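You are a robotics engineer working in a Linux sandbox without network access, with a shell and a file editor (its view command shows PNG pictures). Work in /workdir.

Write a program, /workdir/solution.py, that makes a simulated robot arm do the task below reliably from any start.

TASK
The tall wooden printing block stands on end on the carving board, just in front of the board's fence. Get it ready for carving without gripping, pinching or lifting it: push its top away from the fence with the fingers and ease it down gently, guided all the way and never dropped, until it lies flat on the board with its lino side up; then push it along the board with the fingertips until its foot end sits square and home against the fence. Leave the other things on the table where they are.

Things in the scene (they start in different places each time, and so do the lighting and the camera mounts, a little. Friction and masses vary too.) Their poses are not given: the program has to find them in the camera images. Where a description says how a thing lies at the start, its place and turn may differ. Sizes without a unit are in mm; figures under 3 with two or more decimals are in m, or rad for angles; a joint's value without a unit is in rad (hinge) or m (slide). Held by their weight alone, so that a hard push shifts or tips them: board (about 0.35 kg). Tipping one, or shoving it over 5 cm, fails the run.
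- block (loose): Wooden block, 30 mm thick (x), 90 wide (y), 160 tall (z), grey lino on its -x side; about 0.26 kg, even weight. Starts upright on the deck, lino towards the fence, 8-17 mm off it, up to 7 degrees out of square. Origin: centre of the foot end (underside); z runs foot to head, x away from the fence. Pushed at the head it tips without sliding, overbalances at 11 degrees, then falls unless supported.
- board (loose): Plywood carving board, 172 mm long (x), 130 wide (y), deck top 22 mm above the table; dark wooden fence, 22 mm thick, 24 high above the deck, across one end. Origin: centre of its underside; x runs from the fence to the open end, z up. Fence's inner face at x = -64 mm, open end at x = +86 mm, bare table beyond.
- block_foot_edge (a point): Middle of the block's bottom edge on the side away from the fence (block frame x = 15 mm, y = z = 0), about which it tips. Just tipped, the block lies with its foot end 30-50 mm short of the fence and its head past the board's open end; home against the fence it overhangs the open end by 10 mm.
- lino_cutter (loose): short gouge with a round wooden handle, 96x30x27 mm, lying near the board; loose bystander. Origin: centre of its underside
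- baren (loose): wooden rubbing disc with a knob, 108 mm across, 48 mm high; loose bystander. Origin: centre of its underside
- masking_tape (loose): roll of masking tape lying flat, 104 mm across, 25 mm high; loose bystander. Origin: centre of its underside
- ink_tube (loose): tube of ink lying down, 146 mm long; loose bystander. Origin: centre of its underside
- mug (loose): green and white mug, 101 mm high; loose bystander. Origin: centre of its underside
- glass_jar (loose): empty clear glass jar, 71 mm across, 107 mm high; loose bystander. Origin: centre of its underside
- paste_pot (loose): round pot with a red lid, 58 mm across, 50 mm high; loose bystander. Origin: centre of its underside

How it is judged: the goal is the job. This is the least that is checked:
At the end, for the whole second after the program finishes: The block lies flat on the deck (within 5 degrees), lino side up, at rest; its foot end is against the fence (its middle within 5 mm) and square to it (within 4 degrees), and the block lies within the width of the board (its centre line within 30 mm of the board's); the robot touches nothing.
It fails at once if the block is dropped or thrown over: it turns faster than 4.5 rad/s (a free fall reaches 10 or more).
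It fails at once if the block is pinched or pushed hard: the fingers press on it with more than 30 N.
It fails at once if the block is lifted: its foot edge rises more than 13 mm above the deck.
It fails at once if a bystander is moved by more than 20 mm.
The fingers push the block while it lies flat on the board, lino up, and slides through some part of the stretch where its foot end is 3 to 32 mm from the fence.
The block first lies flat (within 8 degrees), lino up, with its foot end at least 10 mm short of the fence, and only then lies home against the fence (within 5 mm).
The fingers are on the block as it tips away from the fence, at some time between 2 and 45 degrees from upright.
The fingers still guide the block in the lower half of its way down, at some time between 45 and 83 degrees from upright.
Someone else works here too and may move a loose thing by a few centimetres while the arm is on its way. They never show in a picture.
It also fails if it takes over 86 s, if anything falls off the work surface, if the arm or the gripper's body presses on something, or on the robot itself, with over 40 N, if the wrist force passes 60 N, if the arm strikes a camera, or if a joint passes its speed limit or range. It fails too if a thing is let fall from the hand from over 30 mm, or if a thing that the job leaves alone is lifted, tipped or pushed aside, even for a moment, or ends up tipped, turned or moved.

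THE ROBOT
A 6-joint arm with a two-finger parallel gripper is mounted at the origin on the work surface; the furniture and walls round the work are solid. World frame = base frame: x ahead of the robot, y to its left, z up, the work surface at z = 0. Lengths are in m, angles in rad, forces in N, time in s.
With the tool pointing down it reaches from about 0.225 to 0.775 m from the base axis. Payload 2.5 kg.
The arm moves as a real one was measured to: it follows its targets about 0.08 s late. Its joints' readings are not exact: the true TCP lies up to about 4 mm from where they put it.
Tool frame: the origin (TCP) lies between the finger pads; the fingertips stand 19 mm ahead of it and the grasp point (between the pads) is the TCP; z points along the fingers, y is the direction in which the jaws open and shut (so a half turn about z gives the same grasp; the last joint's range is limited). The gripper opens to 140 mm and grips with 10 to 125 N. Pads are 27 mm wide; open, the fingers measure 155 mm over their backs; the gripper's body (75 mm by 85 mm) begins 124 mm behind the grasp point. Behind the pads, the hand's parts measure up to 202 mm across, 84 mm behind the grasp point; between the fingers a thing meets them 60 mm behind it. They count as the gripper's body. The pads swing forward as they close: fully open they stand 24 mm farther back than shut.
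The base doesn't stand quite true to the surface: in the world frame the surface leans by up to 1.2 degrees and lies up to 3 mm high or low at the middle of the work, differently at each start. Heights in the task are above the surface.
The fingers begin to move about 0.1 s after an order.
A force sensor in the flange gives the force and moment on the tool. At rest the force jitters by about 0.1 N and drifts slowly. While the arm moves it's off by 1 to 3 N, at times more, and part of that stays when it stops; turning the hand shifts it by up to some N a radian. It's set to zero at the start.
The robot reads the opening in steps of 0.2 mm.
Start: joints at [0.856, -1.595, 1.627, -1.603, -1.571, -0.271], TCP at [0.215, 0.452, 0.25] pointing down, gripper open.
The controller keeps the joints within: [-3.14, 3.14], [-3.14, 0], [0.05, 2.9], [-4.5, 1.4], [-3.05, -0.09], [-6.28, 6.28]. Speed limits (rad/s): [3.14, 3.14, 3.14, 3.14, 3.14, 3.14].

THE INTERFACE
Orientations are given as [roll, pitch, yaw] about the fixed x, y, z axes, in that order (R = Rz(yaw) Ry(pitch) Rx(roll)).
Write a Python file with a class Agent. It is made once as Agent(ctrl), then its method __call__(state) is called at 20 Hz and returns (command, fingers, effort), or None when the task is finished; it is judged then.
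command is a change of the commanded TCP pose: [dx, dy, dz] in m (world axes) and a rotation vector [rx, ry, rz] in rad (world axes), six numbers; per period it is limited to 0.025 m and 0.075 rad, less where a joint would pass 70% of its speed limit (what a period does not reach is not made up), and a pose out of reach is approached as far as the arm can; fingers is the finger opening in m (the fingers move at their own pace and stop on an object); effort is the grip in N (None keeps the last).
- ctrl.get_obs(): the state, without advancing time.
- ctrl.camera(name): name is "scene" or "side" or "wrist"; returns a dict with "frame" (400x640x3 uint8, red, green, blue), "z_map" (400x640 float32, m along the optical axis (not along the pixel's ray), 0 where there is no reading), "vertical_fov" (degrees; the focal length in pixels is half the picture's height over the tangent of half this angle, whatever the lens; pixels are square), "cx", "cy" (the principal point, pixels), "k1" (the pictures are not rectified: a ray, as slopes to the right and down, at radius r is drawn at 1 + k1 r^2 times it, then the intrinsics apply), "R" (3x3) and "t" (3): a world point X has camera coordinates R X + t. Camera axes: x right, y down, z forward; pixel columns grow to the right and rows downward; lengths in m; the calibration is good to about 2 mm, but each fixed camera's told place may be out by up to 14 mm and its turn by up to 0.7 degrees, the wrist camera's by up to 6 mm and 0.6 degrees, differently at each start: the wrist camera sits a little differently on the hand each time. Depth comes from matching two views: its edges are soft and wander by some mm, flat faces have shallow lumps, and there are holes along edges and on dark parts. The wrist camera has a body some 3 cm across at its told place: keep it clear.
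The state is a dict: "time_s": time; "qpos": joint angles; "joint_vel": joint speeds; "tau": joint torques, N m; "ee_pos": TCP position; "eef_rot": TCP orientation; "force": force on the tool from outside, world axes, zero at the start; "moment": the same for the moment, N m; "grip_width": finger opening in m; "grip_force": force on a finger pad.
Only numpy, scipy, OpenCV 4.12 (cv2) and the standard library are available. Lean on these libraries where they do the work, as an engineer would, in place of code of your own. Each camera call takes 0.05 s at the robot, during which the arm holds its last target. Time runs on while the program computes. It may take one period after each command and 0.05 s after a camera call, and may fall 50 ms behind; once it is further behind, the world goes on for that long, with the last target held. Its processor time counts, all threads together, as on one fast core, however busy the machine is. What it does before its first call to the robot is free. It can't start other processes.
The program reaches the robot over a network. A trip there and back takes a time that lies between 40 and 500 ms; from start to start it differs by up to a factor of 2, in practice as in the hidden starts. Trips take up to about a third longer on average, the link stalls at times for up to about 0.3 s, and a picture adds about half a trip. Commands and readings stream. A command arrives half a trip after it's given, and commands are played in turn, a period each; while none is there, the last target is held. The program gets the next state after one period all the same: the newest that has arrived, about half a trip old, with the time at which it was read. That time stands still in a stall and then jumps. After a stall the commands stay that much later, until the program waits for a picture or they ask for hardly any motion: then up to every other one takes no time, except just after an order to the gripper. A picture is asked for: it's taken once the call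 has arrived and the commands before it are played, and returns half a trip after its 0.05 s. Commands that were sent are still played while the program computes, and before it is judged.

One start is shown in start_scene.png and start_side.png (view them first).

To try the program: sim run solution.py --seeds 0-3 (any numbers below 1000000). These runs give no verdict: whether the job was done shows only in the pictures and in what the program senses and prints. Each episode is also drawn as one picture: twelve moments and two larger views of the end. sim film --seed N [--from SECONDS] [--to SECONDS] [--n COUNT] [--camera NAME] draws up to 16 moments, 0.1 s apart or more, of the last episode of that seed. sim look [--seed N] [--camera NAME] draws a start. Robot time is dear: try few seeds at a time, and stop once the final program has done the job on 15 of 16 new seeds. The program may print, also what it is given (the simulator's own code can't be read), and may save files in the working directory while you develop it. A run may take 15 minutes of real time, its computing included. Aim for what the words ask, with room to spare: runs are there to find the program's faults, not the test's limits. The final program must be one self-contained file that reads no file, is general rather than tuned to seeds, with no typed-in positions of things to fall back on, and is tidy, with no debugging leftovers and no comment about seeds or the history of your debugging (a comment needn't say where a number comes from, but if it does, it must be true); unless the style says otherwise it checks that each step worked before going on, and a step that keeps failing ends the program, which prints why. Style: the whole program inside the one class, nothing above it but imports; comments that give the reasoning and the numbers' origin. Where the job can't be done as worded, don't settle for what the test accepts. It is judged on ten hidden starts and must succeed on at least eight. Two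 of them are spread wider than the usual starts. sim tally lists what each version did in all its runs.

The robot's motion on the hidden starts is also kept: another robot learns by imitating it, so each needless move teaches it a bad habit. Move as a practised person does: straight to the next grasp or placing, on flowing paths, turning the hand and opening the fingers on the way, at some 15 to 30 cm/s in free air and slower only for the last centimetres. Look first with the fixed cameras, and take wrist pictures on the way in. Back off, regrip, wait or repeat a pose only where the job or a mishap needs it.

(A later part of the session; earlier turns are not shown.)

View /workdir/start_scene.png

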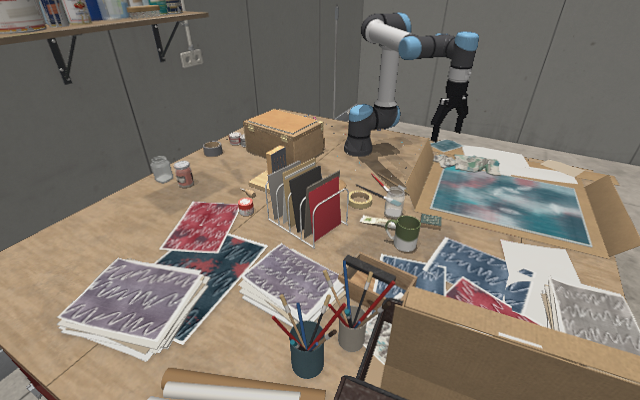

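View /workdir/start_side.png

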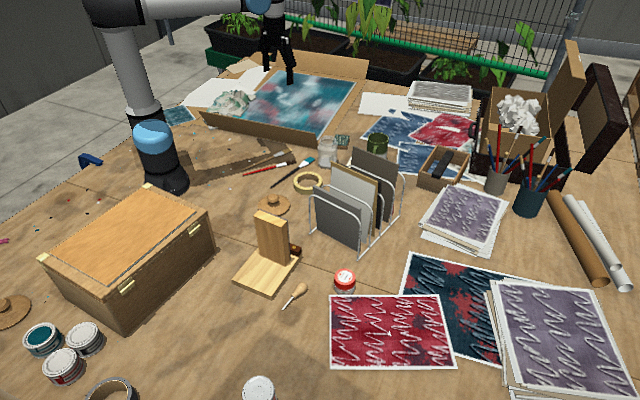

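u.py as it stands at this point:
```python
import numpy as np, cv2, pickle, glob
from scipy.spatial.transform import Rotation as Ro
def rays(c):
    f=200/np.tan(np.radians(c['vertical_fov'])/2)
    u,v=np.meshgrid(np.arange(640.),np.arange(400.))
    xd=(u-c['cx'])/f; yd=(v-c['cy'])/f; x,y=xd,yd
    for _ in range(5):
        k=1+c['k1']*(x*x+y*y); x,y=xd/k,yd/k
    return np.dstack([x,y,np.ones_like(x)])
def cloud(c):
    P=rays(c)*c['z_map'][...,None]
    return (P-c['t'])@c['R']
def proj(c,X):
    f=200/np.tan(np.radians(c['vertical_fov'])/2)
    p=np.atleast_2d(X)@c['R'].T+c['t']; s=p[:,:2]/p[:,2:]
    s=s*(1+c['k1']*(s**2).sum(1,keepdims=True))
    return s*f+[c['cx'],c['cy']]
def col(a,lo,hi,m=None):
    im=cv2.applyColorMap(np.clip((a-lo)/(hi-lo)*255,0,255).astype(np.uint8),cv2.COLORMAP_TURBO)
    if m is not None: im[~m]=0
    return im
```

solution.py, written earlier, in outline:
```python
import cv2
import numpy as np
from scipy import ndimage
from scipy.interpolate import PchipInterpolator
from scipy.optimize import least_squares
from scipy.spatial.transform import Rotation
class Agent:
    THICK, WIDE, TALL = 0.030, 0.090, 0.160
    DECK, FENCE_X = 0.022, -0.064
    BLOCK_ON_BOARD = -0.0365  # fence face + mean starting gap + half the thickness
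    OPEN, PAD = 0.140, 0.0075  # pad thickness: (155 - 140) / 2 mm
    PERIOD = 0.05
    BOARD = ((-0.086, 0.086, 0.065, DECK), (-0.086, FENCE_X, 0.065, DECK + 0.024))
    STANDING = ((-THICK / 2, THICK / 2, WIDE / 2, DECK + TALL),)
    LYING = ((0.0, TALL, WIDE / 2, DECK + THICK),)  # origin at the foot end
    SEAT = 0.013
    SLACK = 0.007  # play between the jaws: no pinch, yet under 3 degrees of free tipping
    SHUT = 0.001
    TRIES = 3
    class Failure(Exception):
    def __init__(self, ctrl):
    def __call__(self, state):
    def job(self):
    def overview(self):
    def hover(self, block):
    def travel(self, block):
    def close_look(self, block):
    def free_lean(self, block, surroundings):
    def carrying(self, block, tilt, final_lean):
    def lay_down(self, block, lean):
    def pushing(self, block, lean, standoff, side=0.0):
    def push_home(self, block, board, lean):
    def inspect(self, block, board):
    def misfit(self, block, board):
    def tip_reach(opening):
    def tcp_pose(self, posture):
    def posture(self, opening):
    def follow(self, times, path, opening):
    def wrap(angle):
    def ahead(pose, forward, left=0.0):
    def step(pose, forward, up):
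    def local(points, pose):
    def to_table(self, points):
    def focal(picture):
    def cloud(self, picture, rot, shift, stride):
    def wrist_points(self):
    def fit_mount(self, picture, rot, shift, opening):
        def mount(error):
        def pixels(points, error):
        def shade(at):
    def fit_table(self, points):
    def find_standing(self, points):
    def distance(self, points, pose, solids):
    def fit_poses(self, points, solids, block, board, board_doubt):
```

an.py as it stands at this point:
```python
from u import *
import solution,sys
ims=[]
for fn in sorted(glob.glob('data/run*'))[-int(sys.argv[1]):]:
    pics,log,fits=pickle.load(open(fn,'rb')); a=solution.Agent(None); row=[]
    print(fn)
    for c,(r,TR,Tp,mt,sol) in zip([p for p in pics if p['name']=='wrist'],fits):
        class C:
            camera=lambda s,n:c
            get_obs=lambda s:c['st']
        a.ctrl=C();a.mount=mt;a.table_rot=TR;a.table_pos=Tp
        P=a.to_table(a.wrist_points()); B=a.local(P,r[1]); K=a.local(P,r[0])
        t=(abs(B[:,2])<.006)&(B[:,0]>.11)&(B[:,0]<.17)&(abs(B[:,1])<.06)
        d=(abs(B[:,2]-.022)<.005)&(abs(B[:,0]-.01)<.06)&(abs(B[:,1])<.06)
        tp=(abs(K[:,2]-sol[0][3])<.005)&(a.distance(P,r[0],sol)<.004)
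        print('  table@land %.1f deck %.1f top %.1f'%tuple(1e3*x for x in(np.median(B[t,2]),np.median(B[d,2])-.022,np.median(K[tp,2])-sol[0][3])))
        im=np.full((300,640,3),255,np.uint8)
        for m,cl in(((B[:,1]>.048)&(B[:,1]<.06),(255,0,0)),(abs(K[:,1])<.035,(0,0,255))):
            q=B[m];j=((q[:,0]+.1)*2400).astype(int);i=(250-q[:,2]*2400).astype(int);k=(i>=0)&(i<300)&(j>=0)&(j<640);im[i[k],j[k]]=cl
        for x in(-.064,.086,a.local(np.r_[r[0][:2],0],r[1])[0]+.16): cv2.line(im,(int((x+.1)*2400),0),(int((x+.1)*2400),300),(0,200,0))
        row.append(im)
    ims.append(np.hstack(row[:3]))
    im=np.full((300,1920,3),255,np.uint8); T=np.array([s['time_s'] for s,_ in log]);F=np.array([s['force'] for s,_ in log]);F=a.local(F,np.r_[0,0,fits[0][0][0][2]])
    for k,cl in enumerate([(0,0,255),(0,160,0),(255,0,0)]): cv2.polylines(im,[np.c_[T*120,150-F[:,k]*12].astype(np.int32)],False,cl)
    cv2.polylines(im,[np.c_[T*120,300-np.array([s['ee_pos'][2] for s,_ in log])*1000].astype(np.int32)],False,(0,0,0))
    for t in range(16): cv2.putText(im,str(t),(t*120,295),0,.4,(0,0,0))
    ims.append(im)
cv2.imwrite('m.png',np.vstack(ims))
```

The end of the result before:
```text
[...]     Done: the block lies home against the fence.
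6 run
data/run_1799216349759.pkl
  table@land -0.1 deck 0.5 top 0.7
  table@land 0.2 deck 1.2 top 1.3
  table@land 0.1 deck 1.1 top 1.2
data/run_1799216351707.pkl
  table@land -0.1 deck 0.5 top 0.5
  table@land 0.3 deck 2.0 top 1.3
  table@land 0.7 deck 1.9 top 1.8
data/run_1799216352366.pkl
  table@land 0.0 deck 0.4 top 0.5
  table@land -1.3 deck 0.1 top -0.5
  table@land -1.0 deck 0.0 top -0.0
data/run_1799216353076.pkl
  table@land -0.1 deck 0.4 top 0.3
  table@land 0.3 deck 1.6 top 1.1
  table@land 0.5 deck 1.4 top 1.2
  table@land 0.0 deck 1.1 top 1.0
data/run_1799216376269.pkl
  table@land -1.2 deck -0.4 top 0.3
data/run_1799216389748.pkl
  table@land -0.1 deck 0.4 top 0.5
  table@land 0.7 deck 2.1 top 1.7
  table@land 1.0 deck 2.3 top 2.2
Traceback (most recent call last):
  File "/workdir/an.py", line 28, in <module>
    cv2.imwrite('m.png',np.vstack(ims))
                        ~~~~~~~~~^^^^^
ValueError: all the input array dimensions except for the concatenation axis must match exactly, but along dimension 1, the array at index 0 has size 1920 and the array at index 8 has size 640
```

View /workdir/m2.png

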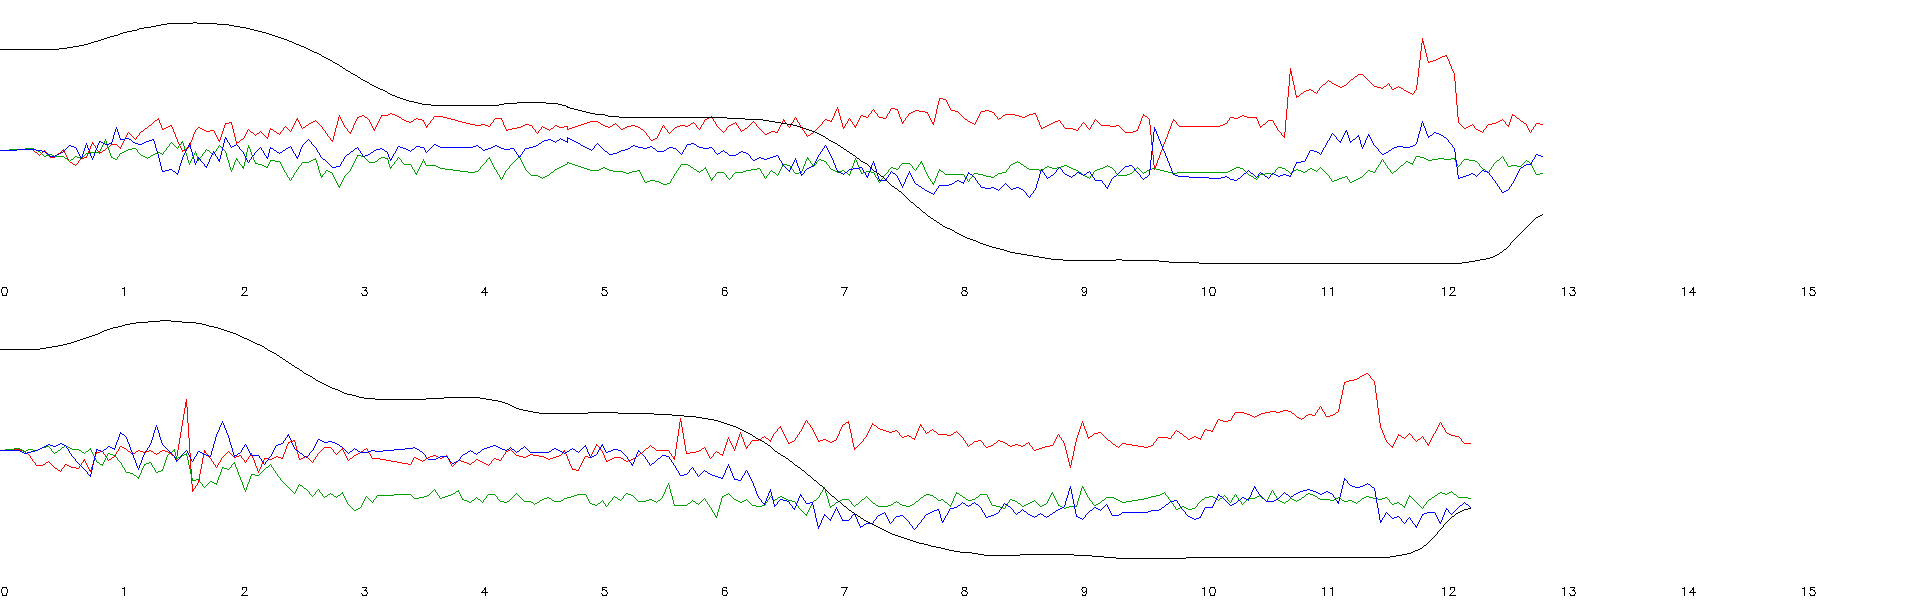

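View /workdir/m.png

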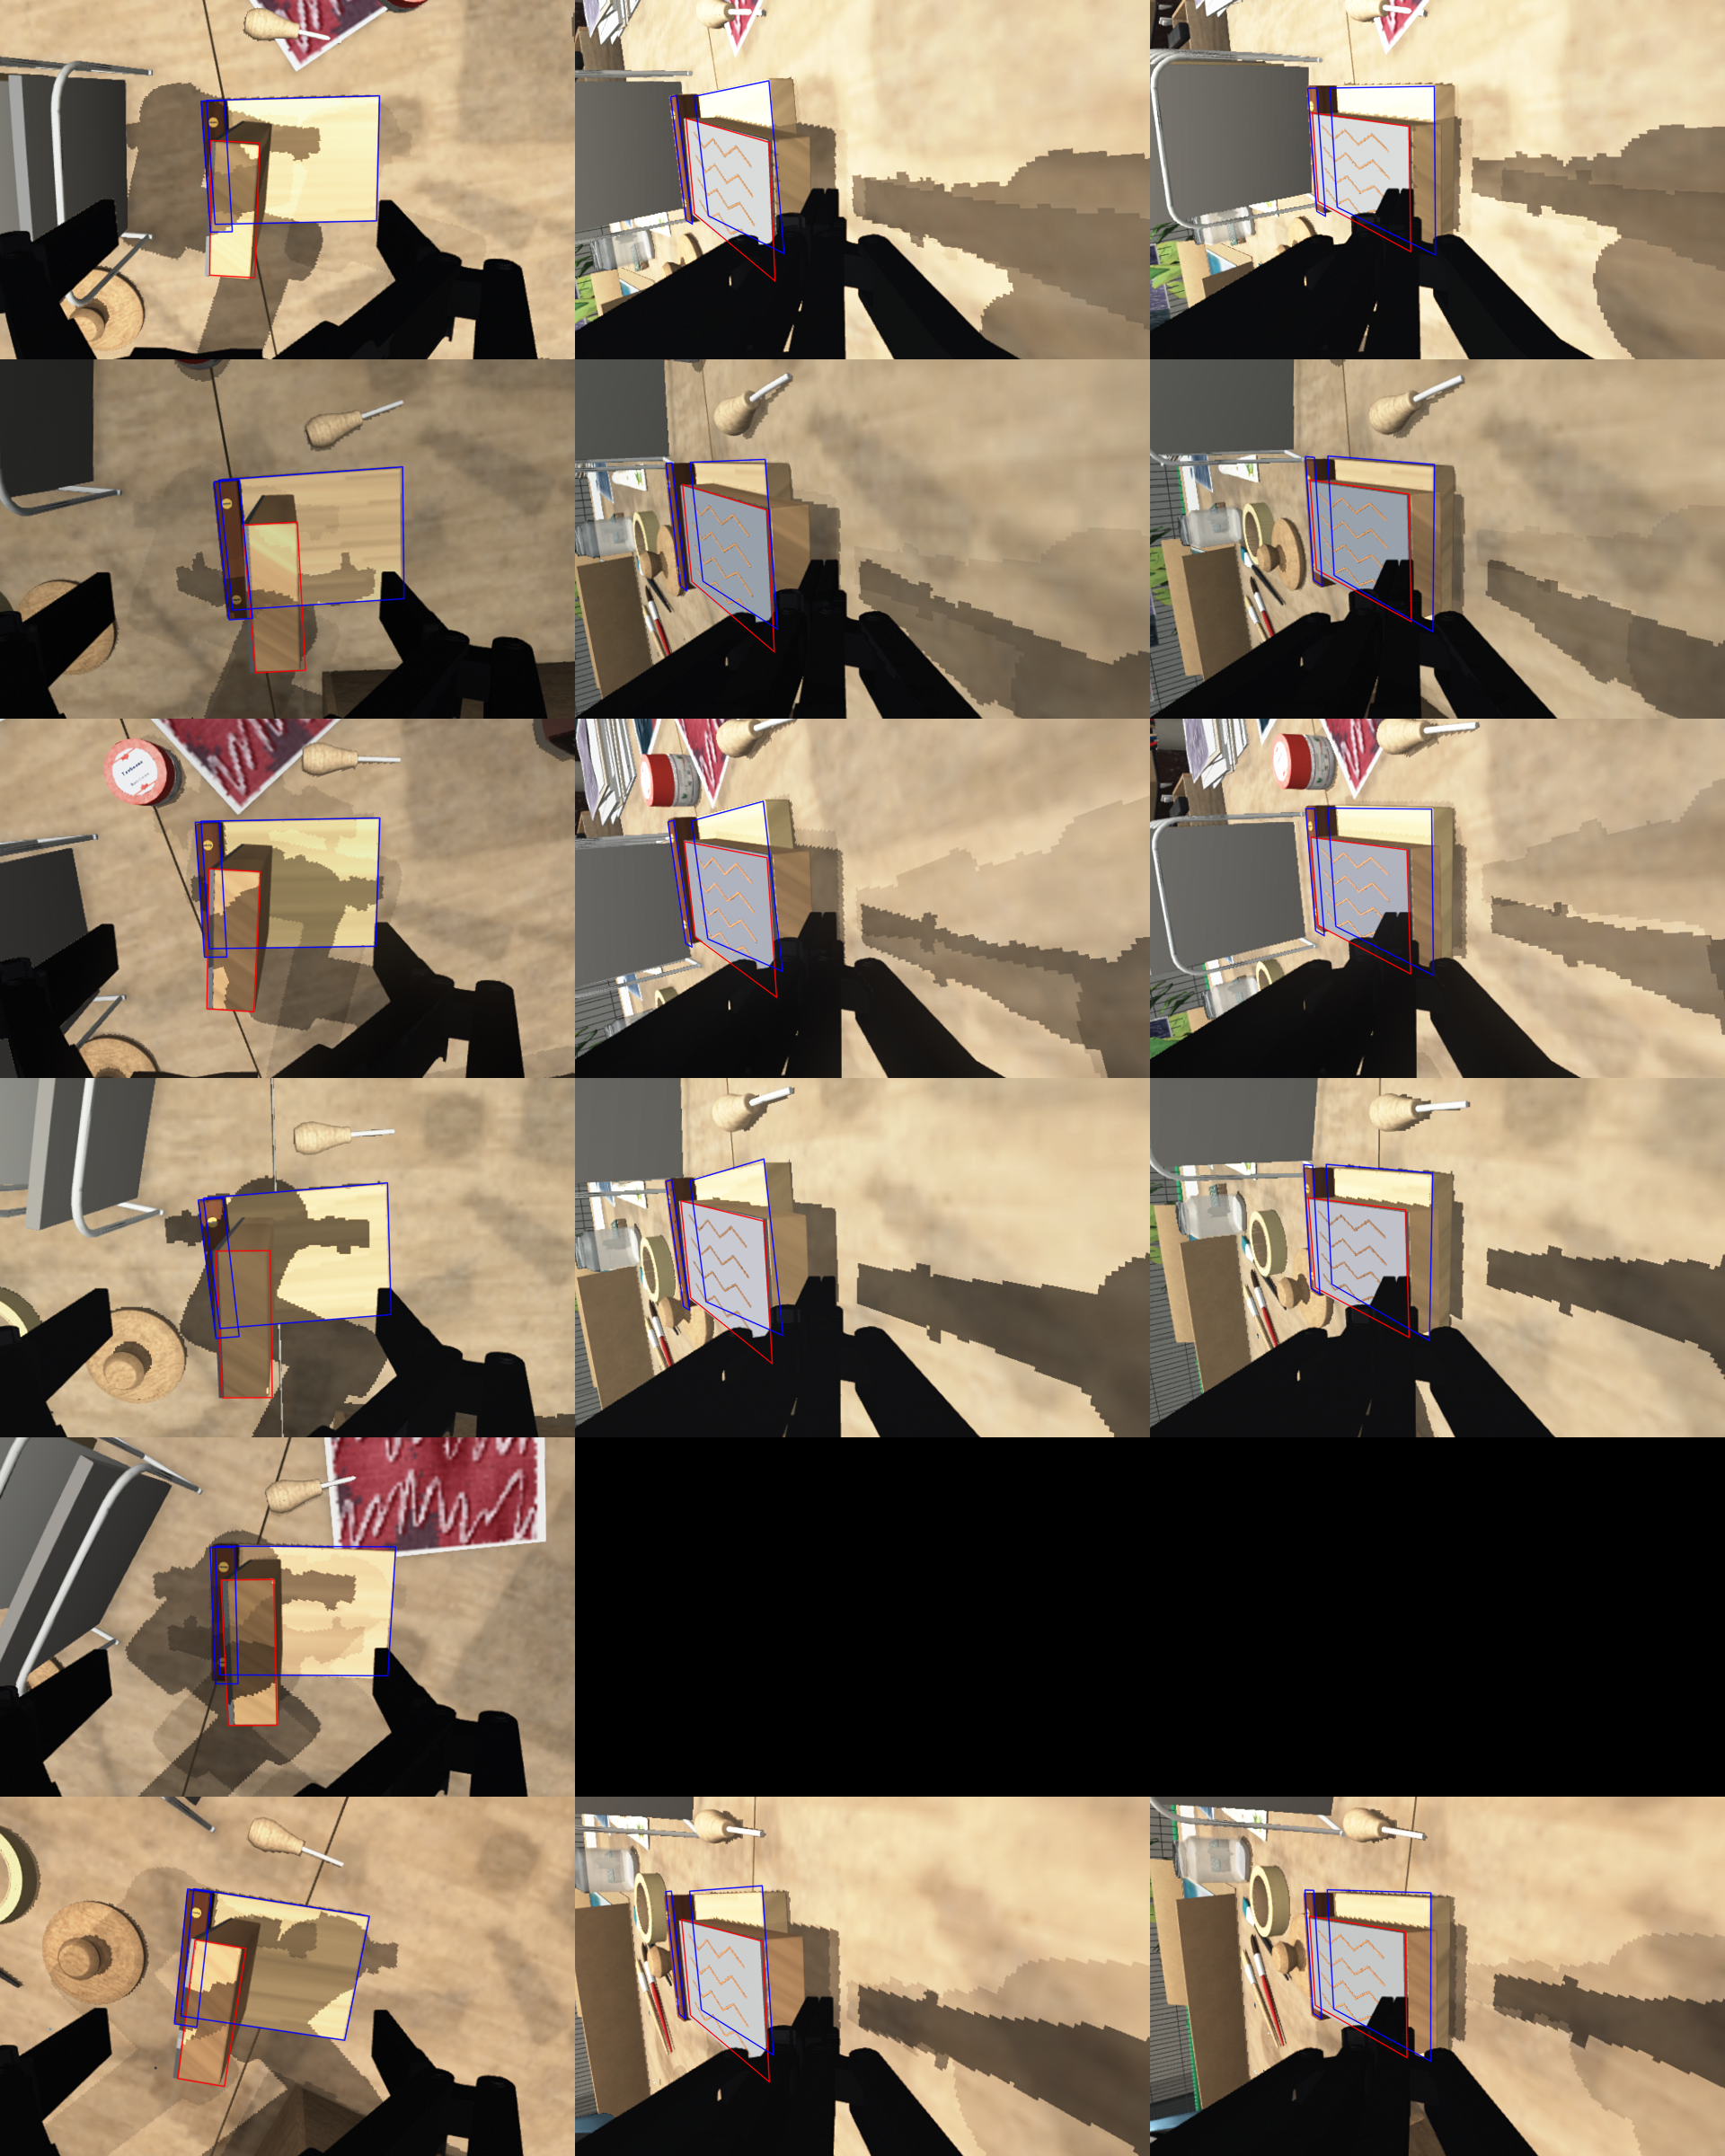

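```bash
cd /workdir; sed -i 's/np.hstack(row\[:3\])/np.hstack((row+[row[0]]*3)[:3])/' an.py; cat > k.py <<'E'
from u import *
import solution
def fk(q):
    T=np.diag([-1.,-1,1,1]);Ts=[]
    for th,d,a,al in zip(q,[.1625,0,0,.1333,.0997,.0996],[0,-.425,-.3922,0,0,0],[np.pi/2,0,0,np.pi/2,-np.pi/2,0]):
        c,s,ca,sa=np.cos(th),np.sin(th),np.cos(al),np.sin(al)
        T=T@np.array([[c,-s*ca,s*sa,a*c],[s,c*ca,-c*sa,a*s],[0,sa,ca,d],[0,0,0,1]]);Ts.append(T)
    return Ts
if __name__=='__main__':
  for fn in sorted(glob.glob('data/run*')):
    pics,log,fits=pickle.load(open(fn,'rb')); c=pics[1]; a=solution.Agent(None)
    Rt=Ro.from_euler('xyz',c['st']['eef_rot']).as_matrix();R0=c['R']@Rt;t0=c['R']@c['st']['ee_pos']+c['t'];R,t=fits[0][3]
    P=a.cloud(c,R,t,1);k=(abs(P[:,0])<.009)&(P[:,2]<-.012)&(P[:,2]>-.05)
    l,r=[np.median(P[k&(abs(P[:,1]-s*.07)<.004),1])*1e3 for s in(-1,1)]
    s=log[-1][0];T=fk(s['qpos'])[-1]
    print(((-R.T@t+R0.T@t0)*1e3).round(1),np.degrees(Ro.from_matrix(R0.T@R).as_rotvec()).round(2),'faces %.1f %.1f'%(l,r),'tcp',(np.linalg.inv(T)@np.r_[s['ee_pos'],1]).round(4)[:3],'min q3 %.2f'%min(s['qpos'][2] for s,_ in log),'q5',np.round([f(s['qpos'][4] for s,_ in log) for f in(min,max)],2))
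    if len(fits)==1:
        for s,_ in log[-45::3]: print(round(s['time_s'],2),s['qpos'].round(2),s['ee_pos'].round(3),s['force'].round(1))
E
python3 k.py; python3 an.py 6 >/dev/null; python3 -c "
import cv2,numpy as np
m=cv2.imread('m.png'); cv2.imwrite('m2.png',np.vstack([m[i*600+300:i*600+600] for i in range(6)]))"
```

View /workdir/m2.png

```text
[ 5.6 -1.1  0.1] [-0.28  0.39  0.18] faces -69.8 70.2 tcp [-0.0006 -0.0005  0.2254] min q3 1.17 q5 [-1.57 -0.98]
[2.6 3.1 1.1] [ 0.17  0.03 -0.24] faces -70.0 69.9 tcp [-0.0004 -0.0006  0.2253] min q3 0.69 q5 [-1.59 -1.24]
[-3.1 -1.4 -1. ] [-0.21  0.37  0.03] faces -69.8 70.4 tcp [-0.0006 -0.0005  0.2254] min q3 0.89 q5 [-1.57 -0.97]
[ 0.7 -2.4  4.9] [ 0.1   0.03 -0.26] faces -70.1 69.9 tcp [-0.0005 -0.0006  0.2253] min q3 1.04 q5 [-1.58 -1.15]
[ 1.2 -0.5 -3.3] [ 0.09  0.72 -0.43] faces -70.0 70.1 tcp [-0.0006 -0.0005  0.2254] min q3 0.89 q5 [-1.59 -0.95]
[ 0.9 -1.   3.6] [ 0.14  0.34 -0.14] faces -69.8 69.9 tcp [-0.0005 -0.0006  0.2253] min q3 1.04 q5 [-1.57 -1.12]
[0.9 1.2 2. ] [-0.02  0.08 -0.37] faces -70.5 69.7 tcp [-0.0004 -0.0006  0.2253] min q3 0.05 q5 [-1.57 -1.18]
6.13 [-0.57 -0.96  0.95 -1.34 -1.39 -0.92] [ 0.662 -0.199  0.181] [ 0.6 -1.  -0. ]
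6.29 [-0.6  -0.9   0.86 -1.26 -1.37 -0.95] [ 0.665 -0.209  0.178] [-1.3 -2.4  0.6]
6.43 [-0.62 -0.83  0.75 -1.17 -1.34 -0.98] [ 0.669 -0.22   0.174] [ 1.1 -2.3 -0.1]
6.59 [-0.65 -0.7   0.56 -1.02 -1.3  -1.03] [ 0.675 -0.236  0.167] [ 1.  -3.3 -0.6]
6.73 [-0.67 -0.55  0.31 -0.85 -1.28 -1.07] [ 0.68  -0.251  0.158] [-0.1 -5.  -2. ]
6.89 [-0.7  -0.4   0.07 -0.69 -1.25 -1.11] [ 0.679 -0.26   0.144] [ 1.6 -4.1 -1.5]
7.04 [-0.72 -0.37  0.05 -0.66 -1.23 -1.14] [ 0.671 -0.265  0.126] [ 0.3 -3.5 -0.9]
7.19 [-0.73 -0.33  0.05 -0.64 -1.22 -1.17] [ 0.666 -0.269  0.108] [ 0.7 -4.3 -1. ]
7.34 [-0.75 -0.3   0.05 -0.63 -1.2  -1.19] [ 0.661 -0.272  0.09 ] [ 1.  -4.5 -1.7]
7.49 [-0.76 -0.28  0.05 -0.63 -1.2  -1.21] [ 0.659 -0.274  0.074] [  5.3 -14.4  15.1]
7.63 [-0.76 -0.26  0.05 -0.63 -1.19 -1.22] [ 0.658 -0.275  0.063] [  6.7 -14.8  16.8]
7.78 [-0.76 -0.25  0.05 -0.63 -1.19 -1.22] [ 0.657 -0.275  0.053] [  6.1 -13.   13.3]
7.93 [-0.76 -0.24  0.06 -0.64 -1.19 -1.23] [ 0.658 -0.275  0.046] [ 3.1 -9.   6.3]
8.09 [-0.76 -0.25  0.09 -0.66 -1.18 -1.23] [ 0.657 -0.275  0.04 ] [ 2.1 -6.1  0.3]
8.24 [-0.76 -0.26  0.13 -0.68 -1.18 -1.23] [ 0.657 -0.274  0.035] [  3.2 -12.7  12.1]
[2.  1.9 1.8] [-0.29  0.12  0.21] faces -70.2 69.8 tcp [-0.0004 -0.0006  0.2253] min q3 1.10 q5 [-1.59 -1.24]
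```

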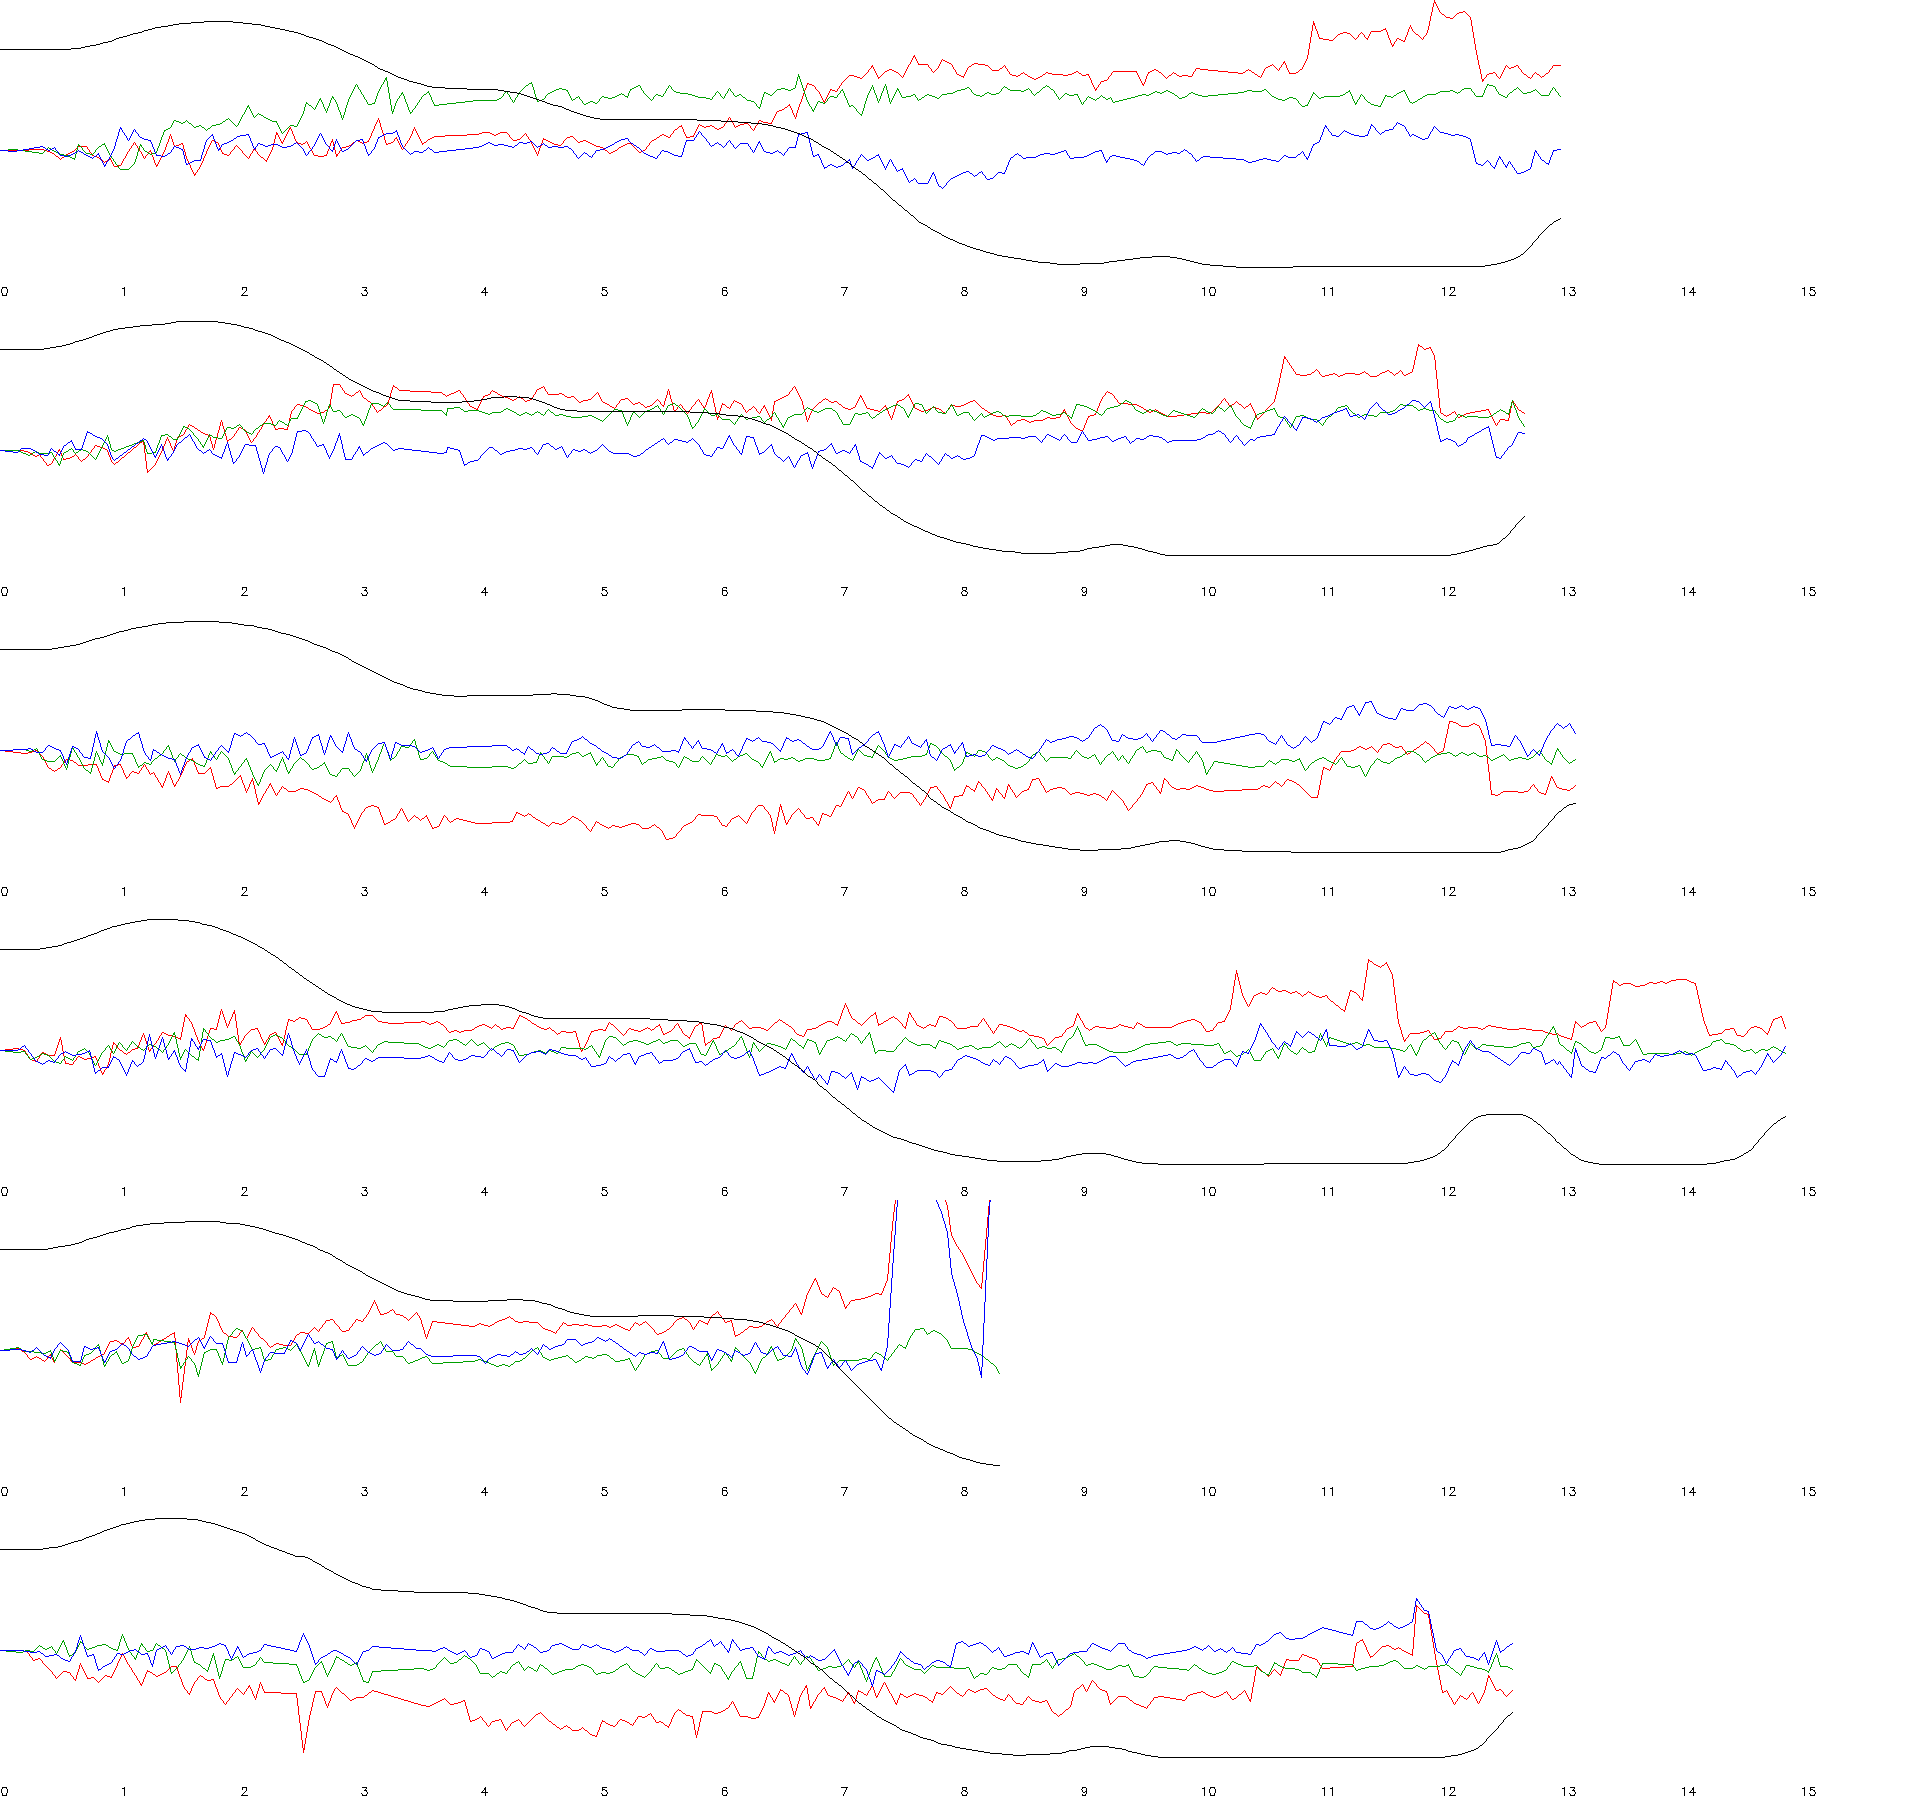

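```bash
cd /workdir; sim film --seed 3 --from 6.9 --to 8.4 --n 16 --camera wrist
```

```bash
cd /workdir; sim film --seed 6 --from 4.3 --to 9.1 --n 16 --camera wrist; ls -t pics | head -3
```

```text
picture: /workdir/pics/part_1_3.png
```

```text
picture: /workdir/pics/part_2_6.png
part_2_6.png
part_1_3.png
film_11_8.png
```

View /workdir/pics/part_1_3.png

View /workdir/pics/part_2_6.png

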